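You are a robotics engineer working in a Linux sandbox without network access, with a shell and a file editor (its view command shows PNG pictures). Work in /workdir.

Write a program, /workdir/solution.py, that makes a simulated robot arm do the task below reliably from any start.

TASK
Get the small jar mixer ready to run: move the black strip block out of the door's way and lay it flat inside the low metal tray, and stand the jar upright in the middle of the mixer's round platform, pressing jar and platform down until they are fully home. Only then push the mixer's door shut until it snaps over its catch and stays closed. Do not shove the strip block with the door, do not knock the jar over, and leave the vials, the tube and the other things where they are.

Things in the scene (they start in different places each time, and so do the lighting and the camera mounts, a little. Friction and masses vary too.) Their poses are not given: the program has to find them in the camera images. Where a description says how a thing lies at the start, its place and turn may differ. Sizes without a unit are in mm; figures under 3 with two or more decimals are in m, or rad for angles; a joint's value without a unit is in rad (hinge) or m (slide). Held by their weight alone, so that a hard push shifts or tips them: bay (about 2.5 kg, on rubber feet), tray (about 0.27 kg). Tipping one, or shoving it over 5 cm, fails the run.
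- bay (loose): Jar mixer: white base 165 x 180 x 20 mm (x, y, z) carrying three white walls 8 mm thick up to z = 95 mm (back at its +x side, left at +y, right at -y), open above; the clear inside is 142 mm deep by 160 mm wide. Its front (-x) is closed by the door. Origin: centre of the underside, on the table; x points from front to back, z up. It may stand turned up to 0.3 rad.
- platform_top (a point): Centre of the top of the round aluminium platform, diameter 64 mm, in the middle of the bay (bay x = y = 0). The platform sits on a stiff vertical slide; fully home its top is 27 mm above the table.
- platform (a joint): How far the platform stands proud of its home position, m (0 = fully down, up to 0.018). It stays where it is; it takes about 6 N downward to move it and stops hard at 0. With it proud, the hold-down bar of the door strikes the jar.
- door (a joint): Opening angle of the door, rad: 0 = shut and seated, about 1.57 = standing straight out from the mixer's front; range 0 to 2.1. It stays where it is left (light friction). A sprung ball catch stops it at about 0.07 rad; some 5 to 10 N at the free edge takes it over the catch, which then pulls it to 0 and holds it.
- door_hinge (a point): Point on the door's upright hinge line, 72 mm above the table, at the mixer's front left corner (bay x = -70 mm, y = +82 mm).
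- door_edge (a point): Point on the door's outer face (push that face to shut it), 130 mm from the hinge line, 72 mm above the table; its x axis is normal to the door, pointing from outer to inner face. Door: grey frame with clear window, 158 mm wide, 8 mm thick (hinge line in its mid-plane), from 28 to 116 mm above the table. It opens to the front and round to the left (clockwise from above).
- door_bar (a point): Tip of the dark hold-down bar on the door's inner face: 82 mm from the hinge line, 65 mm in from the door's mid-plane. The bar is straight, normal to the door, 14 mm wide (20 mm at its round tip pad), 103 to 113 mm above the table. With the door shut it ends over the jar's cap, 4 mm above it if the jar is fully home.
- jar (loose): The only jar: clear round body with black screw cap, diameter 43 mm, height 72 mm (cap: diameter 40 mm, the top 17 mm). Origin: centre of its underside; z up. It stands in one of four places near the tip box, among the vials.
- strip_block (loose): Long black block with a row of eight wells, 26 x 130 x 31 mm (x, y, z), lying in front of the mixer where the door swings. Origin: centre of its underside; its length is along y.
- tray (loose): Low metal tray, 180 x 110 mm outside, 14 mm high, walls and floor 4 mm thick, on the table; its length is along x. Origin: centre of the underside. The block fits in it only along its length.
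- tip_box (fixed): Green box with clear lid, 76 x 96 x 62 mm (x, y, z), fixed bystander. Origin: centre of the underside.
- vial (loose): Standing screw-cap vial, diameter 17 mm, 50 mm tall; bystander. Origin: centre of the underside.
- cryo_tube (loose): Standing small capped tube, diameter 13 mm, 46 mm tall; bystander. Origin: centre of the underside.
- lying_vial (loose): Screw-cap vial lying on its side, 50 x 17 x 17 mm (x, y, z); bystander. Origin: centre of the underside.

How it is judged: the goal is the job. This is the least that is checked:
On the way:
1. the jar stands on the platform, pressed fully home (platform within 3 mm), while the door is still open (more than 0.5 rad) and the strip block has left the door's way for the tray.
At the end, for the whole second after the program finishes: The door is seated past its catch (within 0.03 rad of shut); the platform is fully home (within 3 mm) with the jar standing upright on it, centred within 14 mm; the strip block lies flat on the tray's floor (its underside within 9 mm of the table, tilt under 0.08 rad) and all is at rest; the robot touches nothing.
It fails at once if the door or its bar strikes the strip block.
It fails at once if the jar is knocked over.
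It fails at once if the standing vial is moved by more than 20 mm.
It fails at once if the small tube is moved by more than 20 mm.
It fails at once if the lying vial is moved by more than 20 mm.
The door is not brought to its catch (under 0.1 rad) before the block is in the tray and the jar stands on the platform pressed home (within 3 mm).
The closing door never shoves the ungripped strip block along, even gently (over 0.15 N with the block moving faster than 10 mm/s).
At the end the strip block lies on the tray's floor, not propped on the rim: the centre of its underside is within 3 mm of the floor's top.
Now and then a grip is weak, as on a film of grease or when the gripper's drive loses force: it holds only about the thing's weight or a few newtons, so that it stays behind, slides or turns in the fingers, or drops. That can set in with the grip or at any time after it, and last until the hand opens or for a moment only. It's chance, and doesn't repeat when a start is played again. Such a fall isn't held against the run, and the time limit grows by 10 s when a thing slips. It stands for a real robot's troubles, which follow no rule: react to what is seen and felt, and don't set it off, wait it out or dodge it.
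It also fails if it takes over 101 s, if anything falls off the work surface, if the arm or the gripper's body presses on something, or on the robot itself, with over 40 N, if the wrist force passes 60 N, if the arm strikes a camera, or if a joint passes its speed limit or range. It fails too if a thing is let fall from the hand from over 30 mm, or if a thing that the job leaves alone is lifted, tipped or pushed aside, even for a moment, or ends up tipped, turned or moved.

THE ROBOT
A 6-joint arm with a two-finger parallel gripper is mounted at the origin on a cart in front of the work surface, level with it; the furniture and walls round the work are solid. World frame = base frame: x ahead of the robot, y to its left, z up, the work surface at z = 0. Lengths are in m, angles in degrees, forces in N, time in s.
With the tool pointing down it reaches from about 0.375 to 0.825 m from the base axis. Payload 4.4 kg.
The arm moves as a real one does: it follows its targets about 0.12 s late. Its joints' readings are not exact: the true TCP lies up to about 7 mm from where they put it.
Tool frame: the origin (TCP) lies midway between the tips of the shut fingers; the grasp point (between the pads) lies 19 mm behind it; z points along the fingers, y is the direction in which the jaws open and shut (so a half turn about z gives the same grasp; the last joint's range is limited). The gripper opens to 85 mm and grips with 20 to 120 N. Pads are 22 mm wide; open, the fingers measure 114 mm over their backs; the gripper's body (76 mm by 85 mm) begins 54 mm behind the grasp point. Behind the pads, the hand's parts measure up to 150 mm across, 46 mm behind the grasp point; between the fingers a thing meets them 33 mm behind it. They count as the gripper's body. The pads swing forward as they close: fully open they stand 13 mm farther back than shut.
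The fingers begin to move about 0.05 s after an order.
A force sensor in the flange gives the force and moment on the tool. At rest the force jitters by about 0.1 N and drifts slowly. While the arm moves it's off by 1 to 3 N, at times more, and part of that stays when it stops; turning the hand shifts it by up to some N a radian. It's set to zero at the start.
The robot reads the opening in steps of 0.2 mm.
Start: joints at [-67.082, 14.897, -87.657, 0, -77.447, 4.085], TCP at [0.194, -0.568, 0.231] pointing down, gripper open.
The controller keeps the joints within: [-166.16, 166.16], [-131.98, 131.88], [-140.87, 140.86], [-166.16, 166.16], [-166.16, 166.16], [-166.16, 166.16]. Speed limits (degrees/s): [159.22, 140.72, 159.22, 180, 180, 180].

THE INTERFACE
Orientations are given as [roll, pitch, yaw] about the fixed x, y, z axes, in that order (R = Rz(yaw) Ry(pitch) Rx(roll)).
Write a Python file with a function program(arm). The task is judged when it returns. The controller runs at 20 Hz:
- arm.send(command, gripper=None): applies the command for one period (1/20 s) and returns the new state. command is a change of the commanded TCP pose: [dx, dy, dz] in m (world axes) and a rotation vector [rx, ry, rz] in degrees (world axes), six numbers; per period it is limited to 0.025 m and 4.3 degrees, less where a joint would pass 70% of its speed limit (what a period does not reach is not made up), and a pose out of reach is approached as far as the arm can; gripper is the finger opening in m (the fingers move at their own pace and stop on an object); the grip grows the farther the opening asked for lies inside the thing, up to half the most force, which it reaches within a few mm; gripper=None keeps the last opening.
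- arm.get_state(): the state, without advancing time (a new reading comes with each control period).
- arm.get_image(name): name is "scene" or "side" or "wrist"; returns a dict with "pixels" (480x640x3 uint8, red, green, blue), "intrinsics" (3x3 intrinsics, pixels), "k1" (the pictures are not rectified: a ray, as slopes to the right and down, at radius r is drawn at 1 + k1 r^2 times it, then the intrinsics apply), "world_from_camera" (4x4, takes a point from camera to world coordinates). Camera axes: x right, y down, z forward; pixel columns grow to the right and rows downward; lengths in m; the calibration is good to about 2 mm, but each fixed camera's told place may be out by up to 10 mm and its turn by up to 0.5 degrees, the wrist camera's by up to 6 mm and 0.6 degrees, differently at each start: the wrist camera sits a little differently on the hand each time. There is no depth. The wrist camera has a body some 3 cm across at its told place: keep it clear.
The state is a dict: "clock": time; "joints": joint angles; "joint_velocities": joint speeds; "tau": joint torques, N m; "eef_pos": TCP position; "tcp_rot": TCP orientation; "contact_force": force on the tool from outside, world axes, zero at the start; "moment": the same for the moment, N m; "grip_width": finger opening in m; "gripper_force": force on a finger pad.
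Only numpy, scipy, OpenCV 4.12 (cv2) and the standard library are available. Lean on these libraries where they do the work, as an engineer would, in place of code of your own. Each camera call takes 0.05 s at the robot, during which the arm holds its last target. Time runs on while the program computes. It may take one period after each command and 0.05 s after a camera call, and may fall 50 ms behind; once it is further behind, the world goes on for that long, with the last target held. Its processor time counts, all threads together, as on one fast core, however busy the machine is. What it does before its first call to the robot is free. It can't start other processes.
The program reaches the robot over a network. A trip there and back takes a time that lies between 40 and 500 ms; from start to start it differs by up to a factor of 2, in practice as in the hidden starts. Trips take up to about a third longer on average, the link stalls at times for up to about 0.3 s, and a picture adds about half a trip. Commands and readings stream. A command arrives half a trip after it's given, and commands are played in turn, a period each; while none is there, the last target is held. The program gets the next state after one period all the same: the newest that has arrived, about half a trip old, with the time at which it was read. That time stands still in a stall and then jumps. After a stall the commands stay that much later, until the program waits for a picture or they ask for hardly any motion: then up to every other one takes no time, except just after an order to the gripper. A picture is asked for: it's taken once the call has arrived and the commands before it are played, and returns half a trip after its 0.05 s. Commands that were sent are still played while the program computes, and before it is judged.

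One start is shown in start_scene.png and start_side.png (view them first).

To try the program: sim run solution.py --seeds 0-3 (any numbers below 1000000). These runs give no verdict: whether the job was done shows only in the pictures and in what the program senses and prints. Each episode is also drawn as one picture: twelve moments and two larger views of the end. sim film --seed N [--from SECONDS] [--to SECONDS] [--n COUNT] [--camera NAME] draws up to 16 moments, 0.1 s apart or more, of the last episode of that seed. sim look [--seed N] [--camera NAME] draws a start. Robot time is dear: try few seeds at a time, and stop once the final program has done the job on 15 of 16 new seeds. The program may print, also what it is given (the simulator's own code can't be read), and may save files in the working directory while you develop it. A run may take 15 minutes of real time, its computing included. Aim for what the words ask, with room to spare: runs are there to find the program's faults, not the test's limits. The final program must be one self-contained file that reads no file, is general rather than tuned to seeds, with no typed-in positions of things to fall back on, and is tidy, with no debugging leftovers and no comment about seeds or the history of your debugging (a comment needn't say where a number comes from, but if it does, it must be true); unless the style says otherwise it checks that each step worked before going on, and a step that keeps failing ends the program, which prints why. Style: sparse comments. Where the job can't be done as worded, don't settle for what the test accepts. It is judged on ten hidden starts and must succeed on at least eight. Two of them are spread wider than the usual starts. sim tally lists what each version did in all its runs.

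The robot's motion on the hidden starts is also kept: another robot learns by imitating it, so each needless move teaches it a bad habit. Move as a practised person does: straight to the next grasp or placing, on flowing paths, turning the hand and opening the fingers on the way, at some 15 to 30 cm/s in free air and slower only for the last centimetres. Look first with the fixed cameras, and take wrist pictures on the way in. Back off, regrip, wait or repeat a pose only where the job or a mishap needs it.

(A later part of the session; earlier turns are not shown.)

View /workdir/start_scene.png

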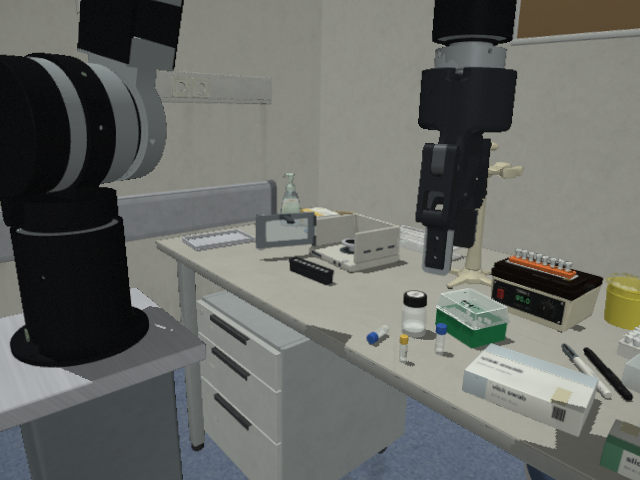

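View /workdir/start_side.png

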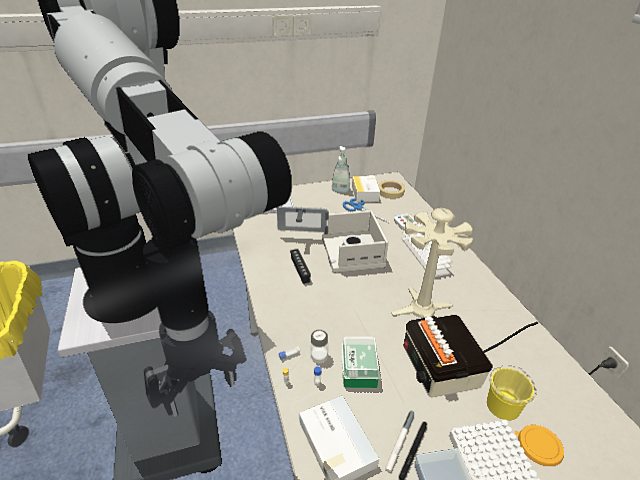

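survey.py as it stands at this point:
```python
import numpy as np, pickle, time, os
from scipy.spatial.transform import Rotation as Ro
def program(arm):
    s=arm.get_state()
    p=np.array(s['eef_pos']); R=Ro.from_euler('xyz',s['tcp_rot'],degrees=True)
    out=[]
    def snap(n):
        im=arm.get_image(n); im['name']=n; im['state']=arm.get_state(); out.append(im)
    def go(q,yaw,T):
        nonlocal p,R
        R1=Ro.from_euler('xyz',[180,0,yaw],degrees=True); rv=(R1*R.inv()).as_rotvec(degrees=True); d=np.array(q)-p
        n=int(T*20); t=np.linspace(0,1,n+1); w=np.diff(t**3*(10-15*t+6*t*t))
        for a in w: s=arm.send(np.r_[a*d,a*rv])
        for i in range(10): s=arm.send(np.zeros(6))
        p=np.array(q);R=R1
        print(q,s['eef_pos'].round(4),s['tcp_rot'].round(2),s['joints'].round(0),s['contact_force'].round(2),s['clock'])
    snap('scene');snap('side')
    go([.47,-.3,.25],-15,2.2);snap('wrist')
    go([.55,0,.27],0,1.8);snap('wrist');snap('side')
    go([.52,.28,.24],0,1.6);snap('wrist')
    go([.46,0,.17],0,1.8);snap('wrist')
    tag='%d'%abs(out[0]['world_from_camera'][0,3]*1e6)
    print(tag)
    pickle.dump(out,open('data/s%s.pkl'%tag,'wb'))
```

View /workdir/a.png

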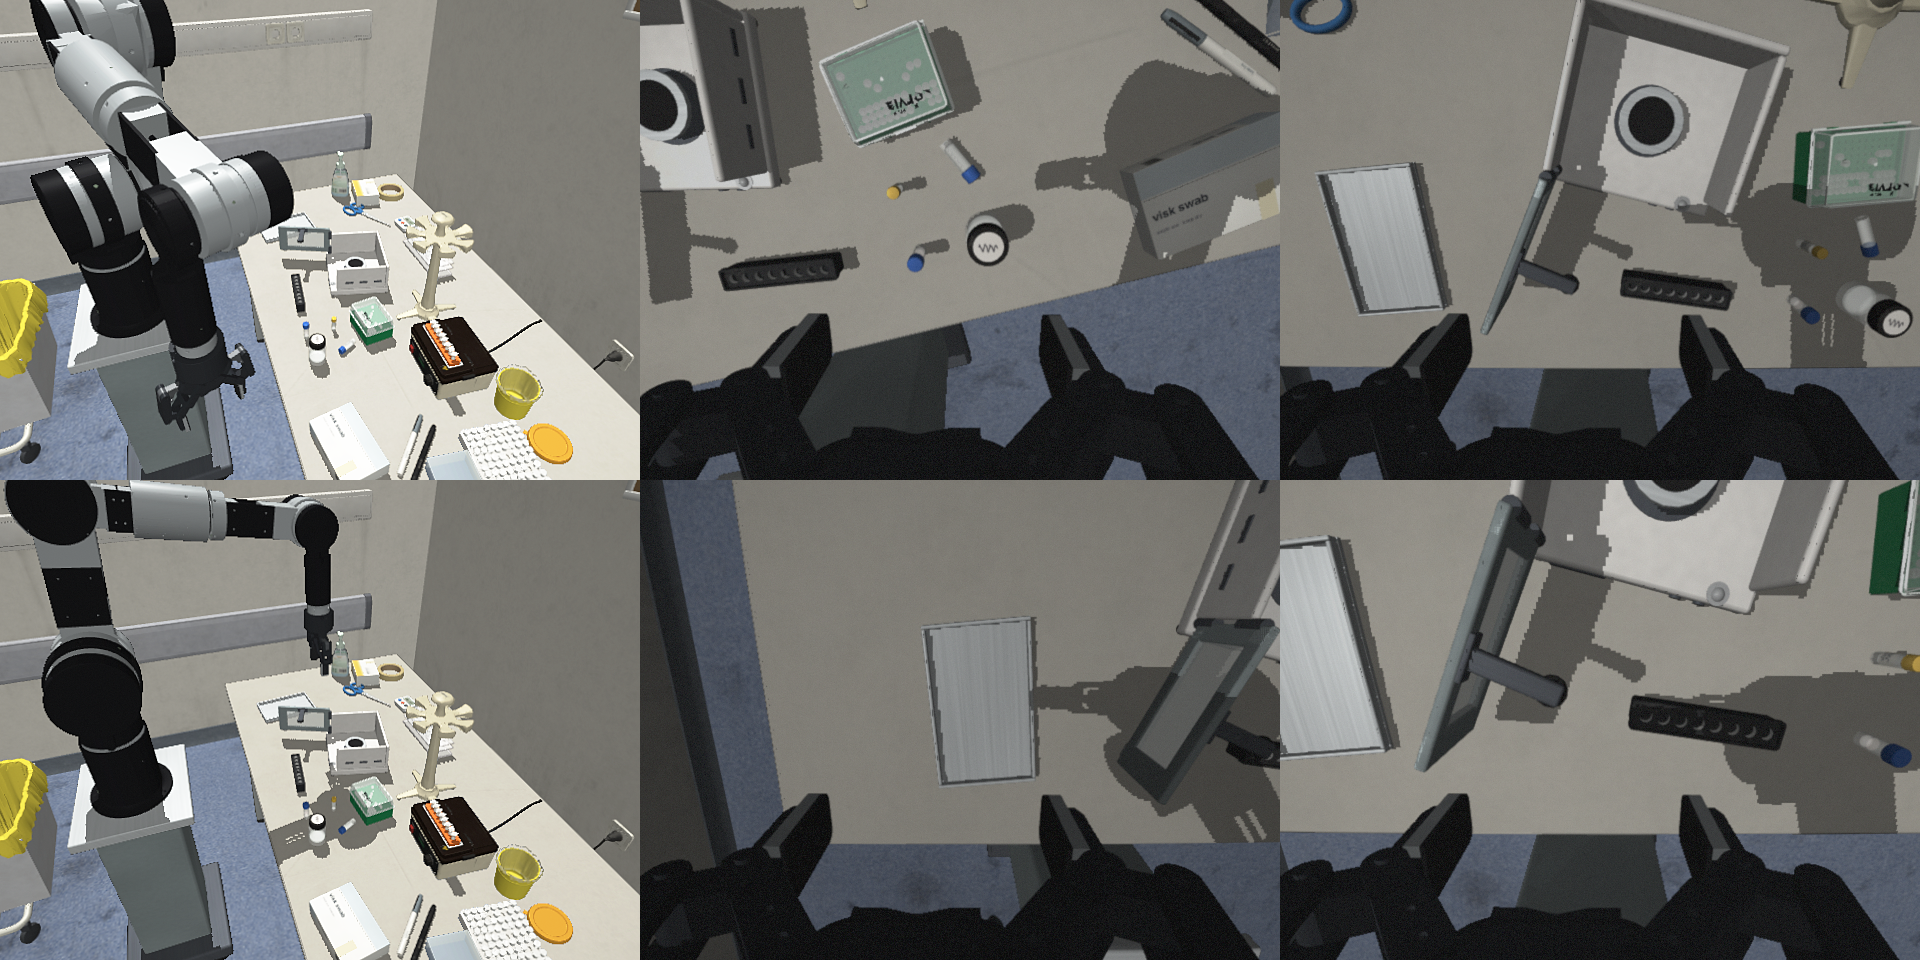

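```bash
cd /workdir; python3 - <<'E'
s=open('survey.py').read()
a=s.index("    go([.47"); b=s.index("    tag=")
s=s[:a]+"""    snap('wrist')
    go([.46,0,.21],-90,2.6);snap('wrist');snap('side')
    go([.50,.27,.19],0,1.8);snap('wrist')
    go([.47,-.28,.19],0,2.4);snap('wrist')
    go([.58,0,.2],0,1.6);snap('wrist')
"""+s[b:]
s=s.replace("print(q,s[","0 and print(q,s[")
open('survey.py','w').write(s)
E
sim run survey.py --seeds 4-9 | grep -v drawn; for s in $(seq 10 25); do sim look --seed $s --camera side; done > l.txt; python3 - <<'E'
import cv2,numpy as np
f=[l.split()[-1] for l in open('l.txt')]
ims=[cv2.resize(cv2.imread(a)[170:430,210:450],None,fx=1.8,fy=1.8,interpolation=cv2.INTER_CUBIC) for a in f]
cv2.imwrite('b.png',np.vstack([np.hstack(ims[i:i+4]) for i in range(0,16,4)]))
E
```

View /workdir/b.png

```text
seed 4: ran (13.92 s)
  peaks (forces smoothed over 0.04 s; joint_speed as a share of its limit): {'wrist_N': 0.84, 'joint_speed': 0.41}
  printed:
    156917
seed 5: ran (13.82 s)
  peaks (forces smoothed over 0.04 s; joint_speed as a share of its limit): {'wrist_N': 2.34, 'joint_speed': 0.4}
  printed:
    159074
seed 6: ran (13.63 s)
  peaks (forces smoothed over 0.04 s; joint_speed as a share of its limit): {'wrist_N': 0.95, 'joint_speed': 0.41}
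  printed:
    149218
seed 7: ran (13.42 s)
  peaks (forces smoothed over 0.04 s; joint_speed as a share of its limit): {'wrist_N': 1.64, 'joint_speed': 0.41}
  printed:
    182887
seed 8: ran (13.97 s)
  peaks (forces smoothed over 0.04 s; joint_speed as a share of its limit): {'wrist_N': 3.05, 'joint_speed': 0.39}
  printed:
    180456
seed 9: ran (13.97 s)
  peaks (forces smoothed over 0.04 s; joint_speed as a share of its limit): {'wrist_N': 0.84, 'joint_speed': 0.4}
  printed:
    173796
6 run
```

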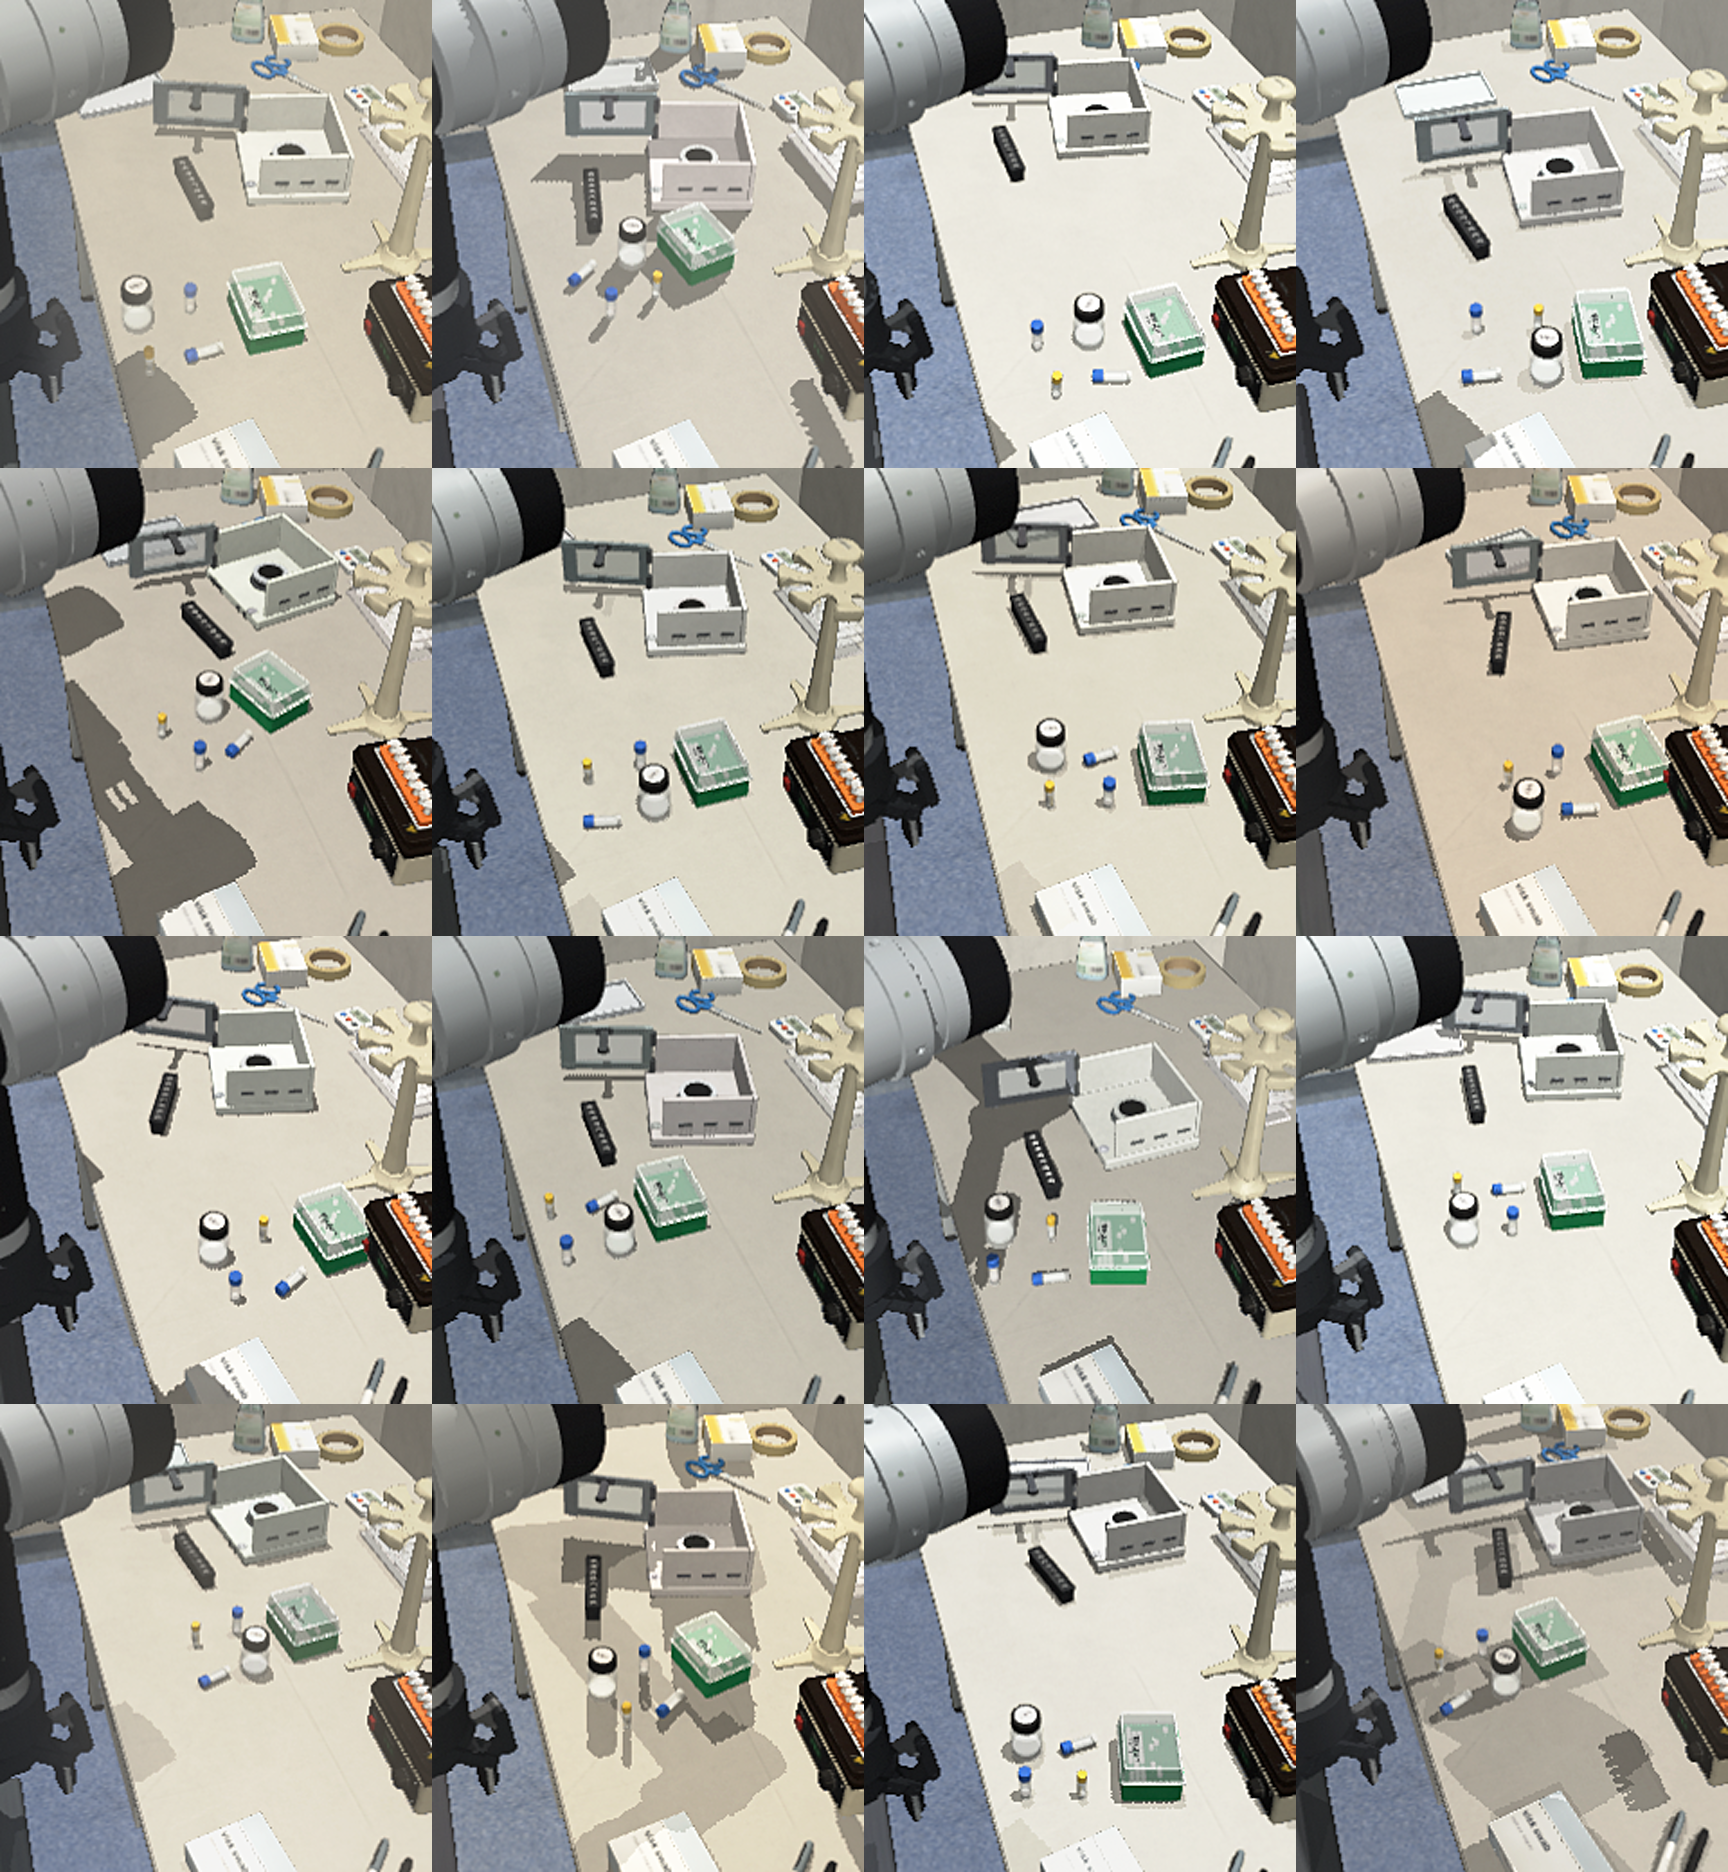

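```bash
cd /workdir; cd data; mv s156917.pkl s4.pkl; mv s159074.pkl s5.pkl; mv s149218.pkl s6.pkl; mv s182887.pkl s7.pkl; mv s180456.pkl s8.pkl; mv s173796.pkl s9.pkl; cd ..; python3 - <<'E'
import pickle,cv2,numpy as np
from scipy.spatial.transform import Rotation as Ro
rows=[]
for s in range(4,10):
    d=pickle.load(open(f'data/s{s}.pkl','rb'))
    rows.append(np.hstack([d[i]['pixels'][...,::-1] for i in (3,5,7)]))
    for i in (2,7):
        st=d[i]['state'];T=np.eye(4);T[:3,:3]=Ro.from_euler('xyz',st['tcp_rot'],degrees=True).as_matrix();T[:3,3]=st['eef_pos']
        H=np.linalg.inv(T)@d[i]['world_from_camera'];print(s,i,H[:3,3].round(4),Ro.from_matrix(H[:3,:3]).as_euler('xyz',degrees=True).round(2),d[i]['intrinsics'][[0,0,1],[0,2,2]],d[i]['k1'])
cv2.imwrite('a.png',np.vstack(rows[:3]));cv2.imwrite('b.png',np.vstack(rows[3:]))
E
```

View /workdir/a.png

View /workdir/b.png

```text
4 2 [ 0.0749  0.0124 -0.1427] [-1.685e+01 -2.000e-02  8.999e+01] [361.42595326 320.31613188 242.05674219] -0.02008539086911932
4 7 [ 0.0749  0.0124 -0.1427] [-1.685e+01 -2.000e-02  8.999e+01] [361.42595326 320.31613188 242.05674219] -0.02008539086911932
5 2 [ 0.0749  0.0124 -0.1427] [-1.685e+01 -2.000e-02  8.999e+01] [361.42595326 320.31613188 242.05674219] -0.02008539086911932
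5 7 [ 0.0749  0.0124 -0.1427] [-1.685e+01 -2.000e-02  8.999e+01] [361.42595326 320.31613188 242.05674219] -0.02008539086911932
6 2 [ 0.0749  0.0124 -0.1427] [-1.685e+01 -2.000e-02  8.999e+01] [361.42595326 320.31613188 242.05674219] -0.02008539086911932
6 7 [ 0.0749  0.0124 -0.1427] [-1.685e+01 -2.000e-02  8.999e+01] [361.42595326 320.31613188 242.05674219] -0.02008539086911932
7 2 [ 0.0749  0.0124 -0.1427] [-1.685e+01 -2.000e-02  8.999e+01] [361.42595326 320.31613188 242.05674219] -0.02008539086911932
7 7 [ 0.0749  0.0124 -0.1427] [-1.685e+01 -2.000e-02  8.999e+01] [361.42595326 320.31613188 242.05674219] -0.02008539086911932
8 2 [ 0.0749  0.0124 -0.1427] [-1.685e+01 -2.000e-02  8.999e+01] [361.42595326 320.31613188 242.05674219] -0.02008539086911932
8 7 [ 0.0749  0.0127 -0.1427] [-1.685e+01 -2.000e-02  9.001e+01] [361.42595326 320.31613188 242.05674219] -0.02008539086911932
9 2 [ 0.0749  0.0124 -0.1427] [-1.685e+01 -2.000e-02  8.999e+01] [361.42595326 320.31613188 242.05674219] -0.02008539086911932
9 7 [ 0.0749  0.0124 -0.1427] [-1.685e+01 -2.000e-02  8.999e+01] [361.42595326 320.31613188 242.05674219] -0.02008539086911932
```

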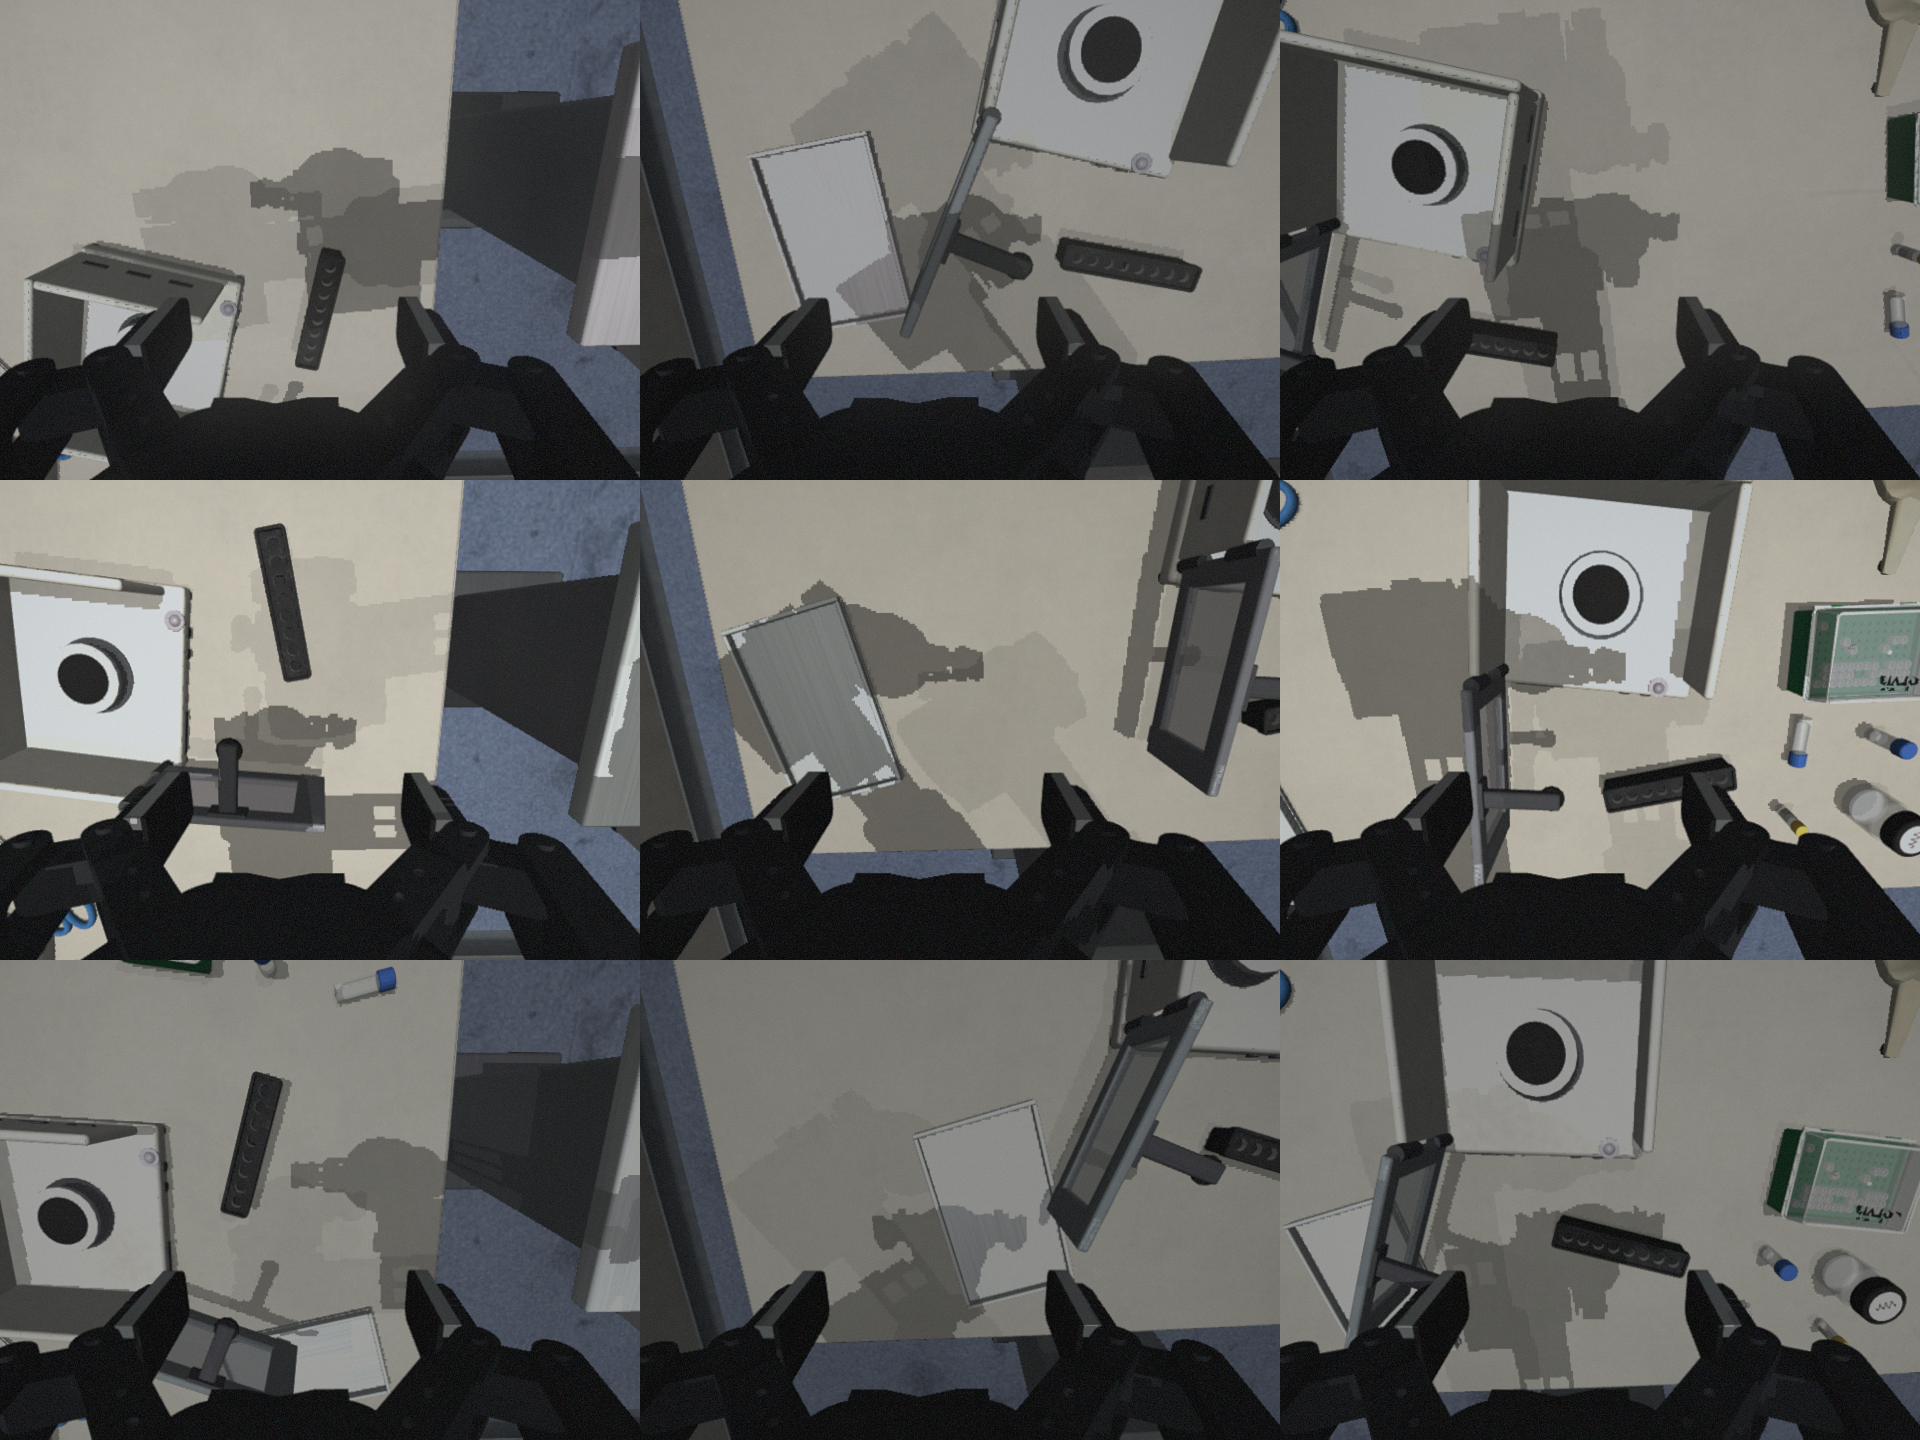

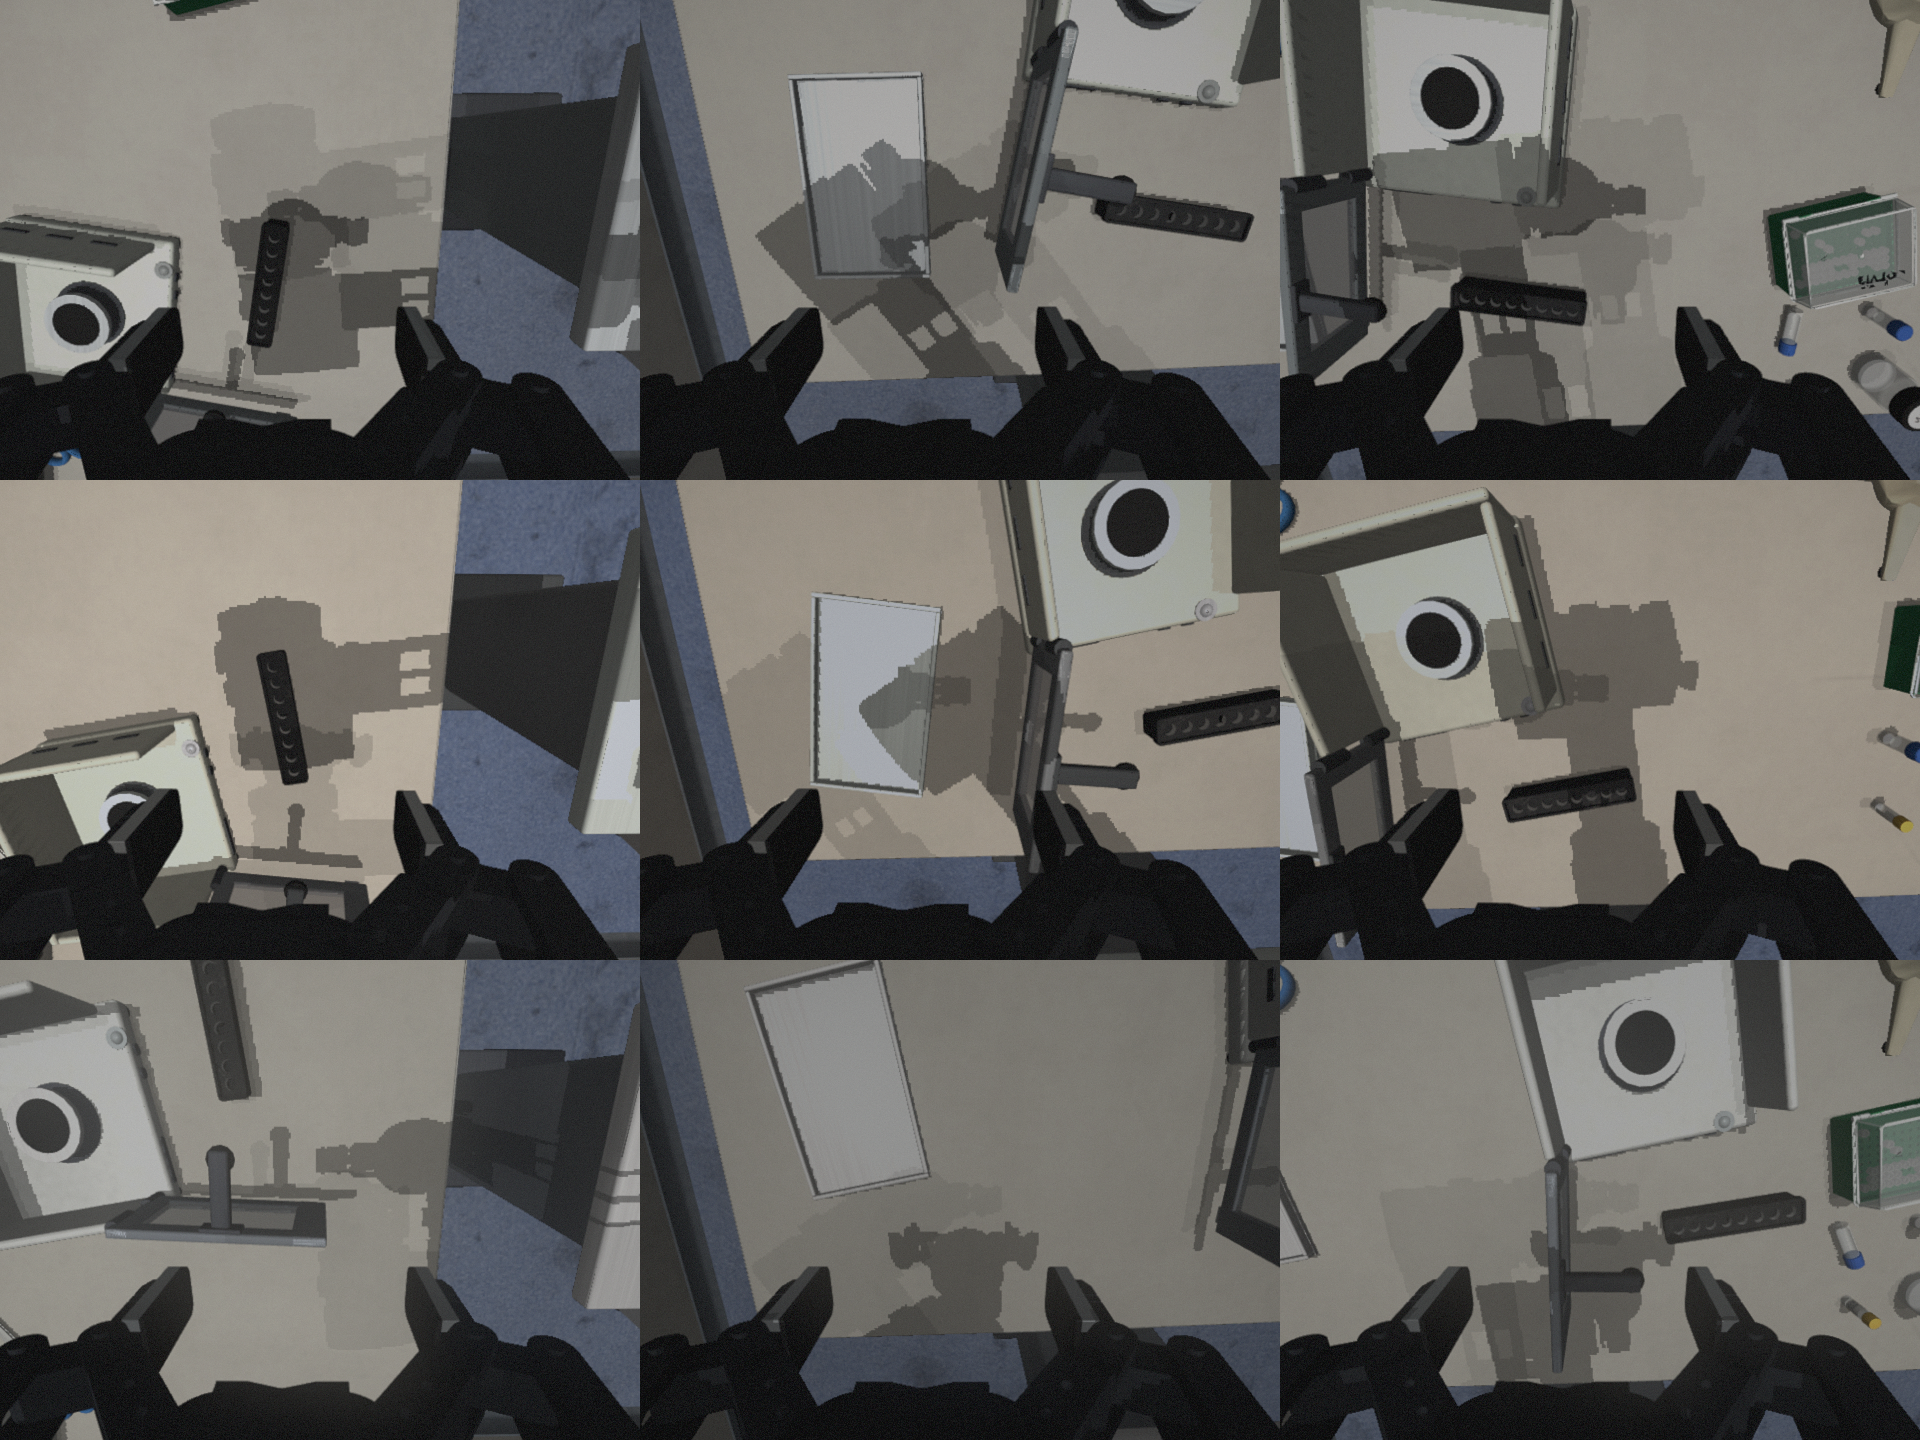

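```bash
cd /workdir; cat > t.py <<'E'
import pickle,cv2,numpy as np
def load(s): return pickle.load(open(f'data/s{s}.pkl','rb'))
tiles=[]
for s in range(4,10):
    d=load(s)
    tiles.append(np.hstack([cv2.resize(d[i]['pixels'][270:450,130:470,::-1],None,fx=2.5,fy=2.5,interpolation=cv2.INTER_CUBIC) for i in (2,3)]))
im=np.vstack(tiles[:4]).astype(float)/255
cv2.imwrite('a.png',(im**.6*255).astype('u1'))
d=load(5);e=load(9)
cv2.imwrite('b.png',np.vstack([np.hstack([cv2.resize(x[7]['pixels'][0:400,130:530,::-1],None,fx=2.2,fy=2.2,interpolation=cv2.INTER_CUBIC) for x in (d,e)]),np.hstack([cv2.resize(x[6]['pixels'][0:330,100:500,::-1],None,fx=2.2,fy=2.2,interpolation=cv2.INTER_CUBIC) for x in (load(4),load(8))])]))
E
python3 t.py
```

View /workdir/a.png

View /workdir/b.png

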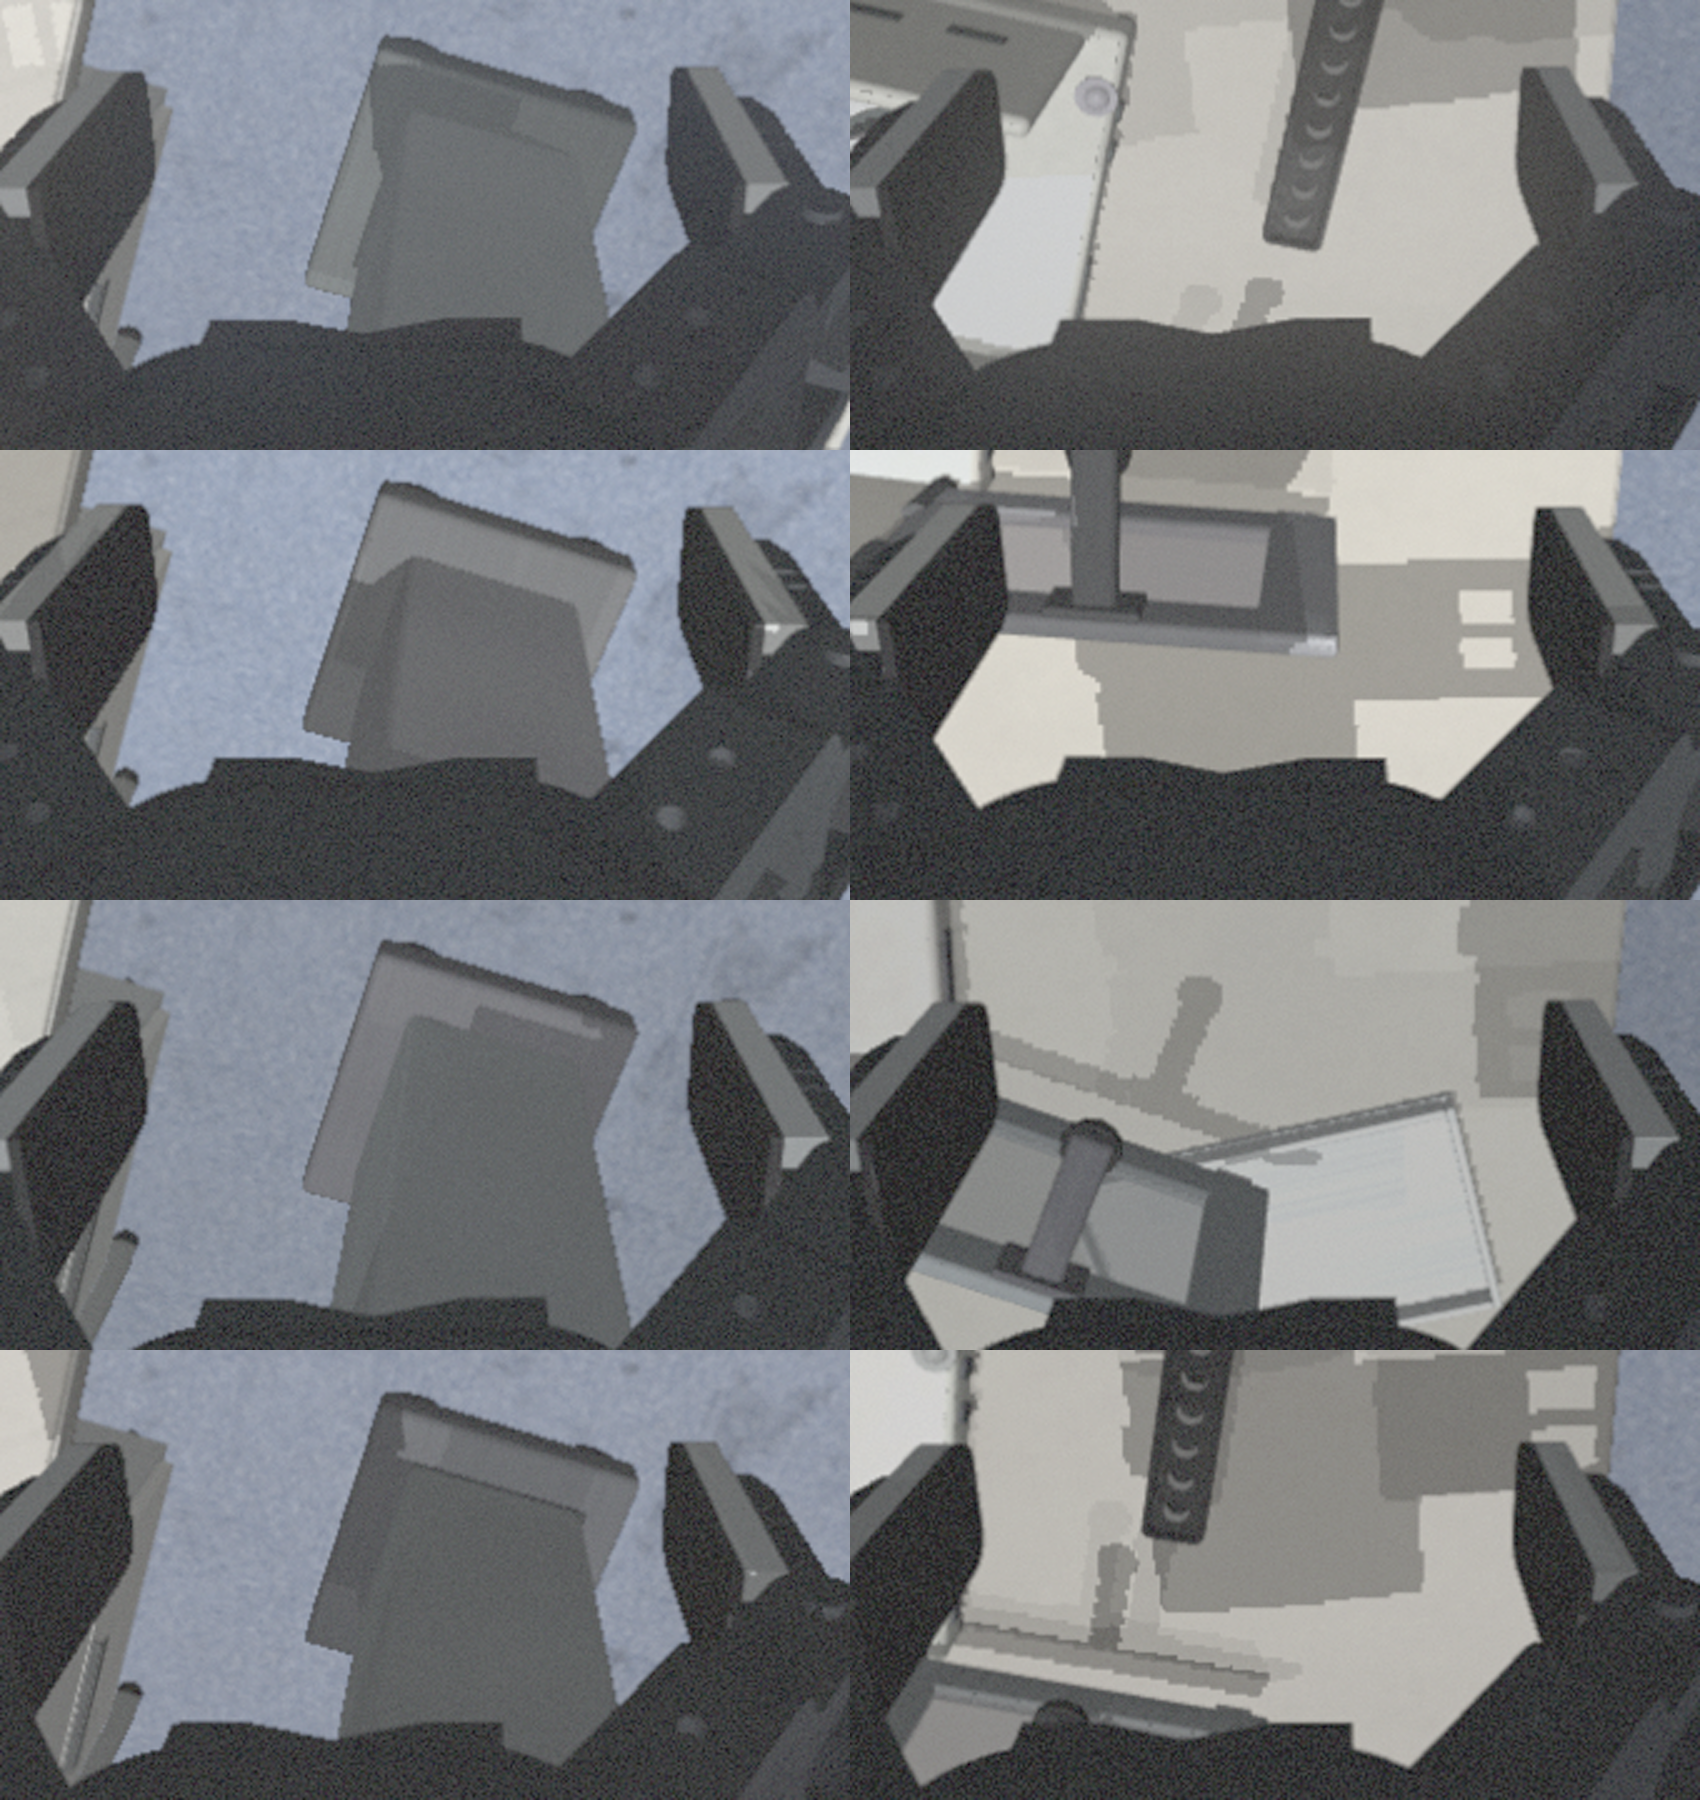

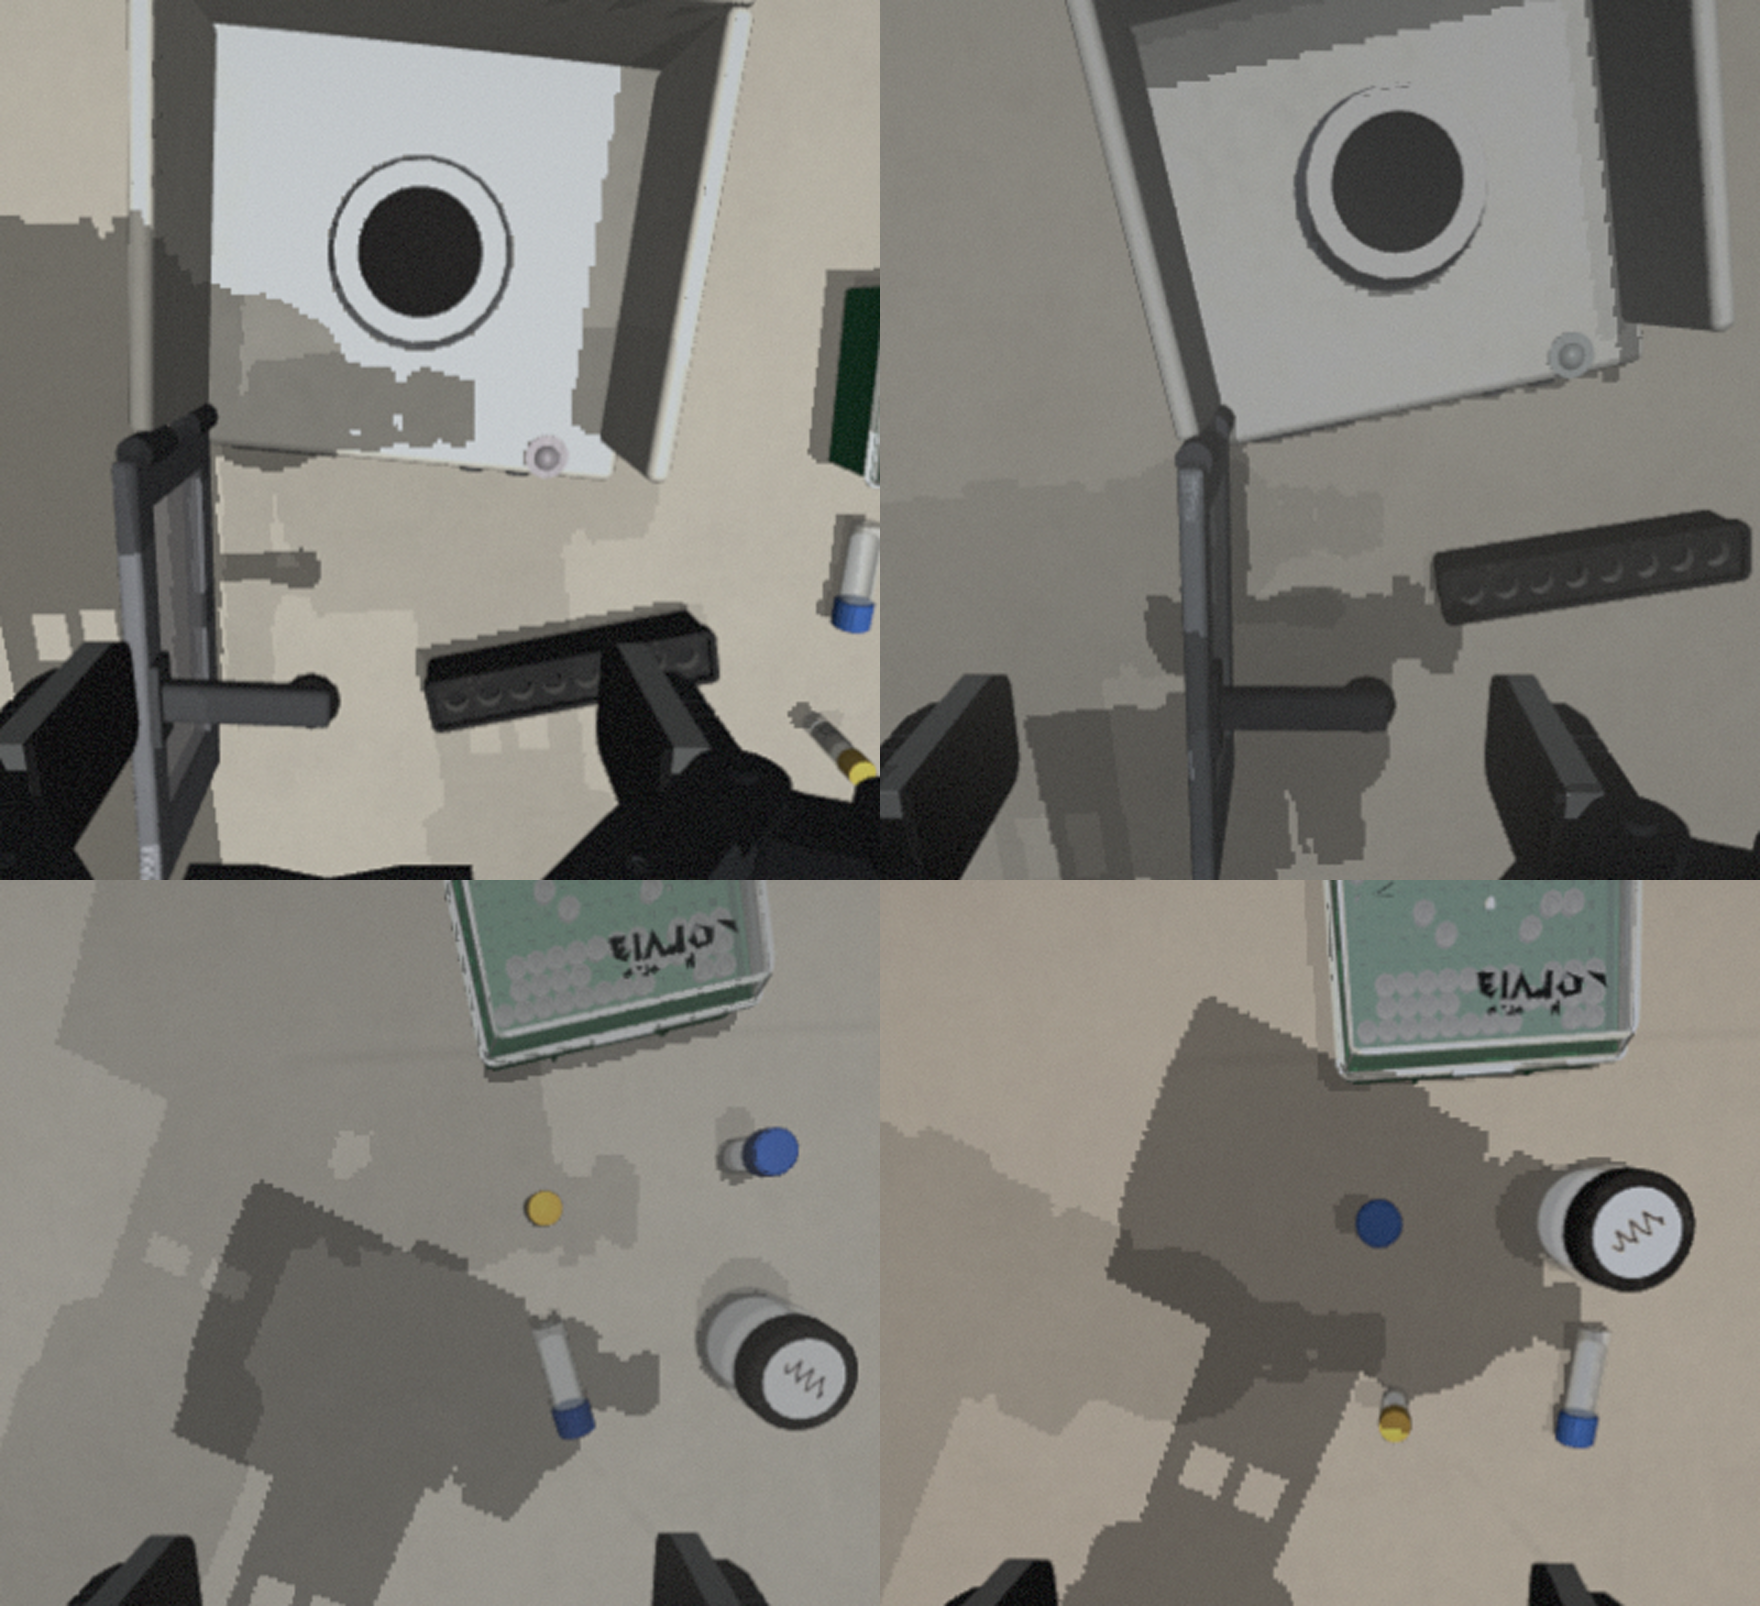

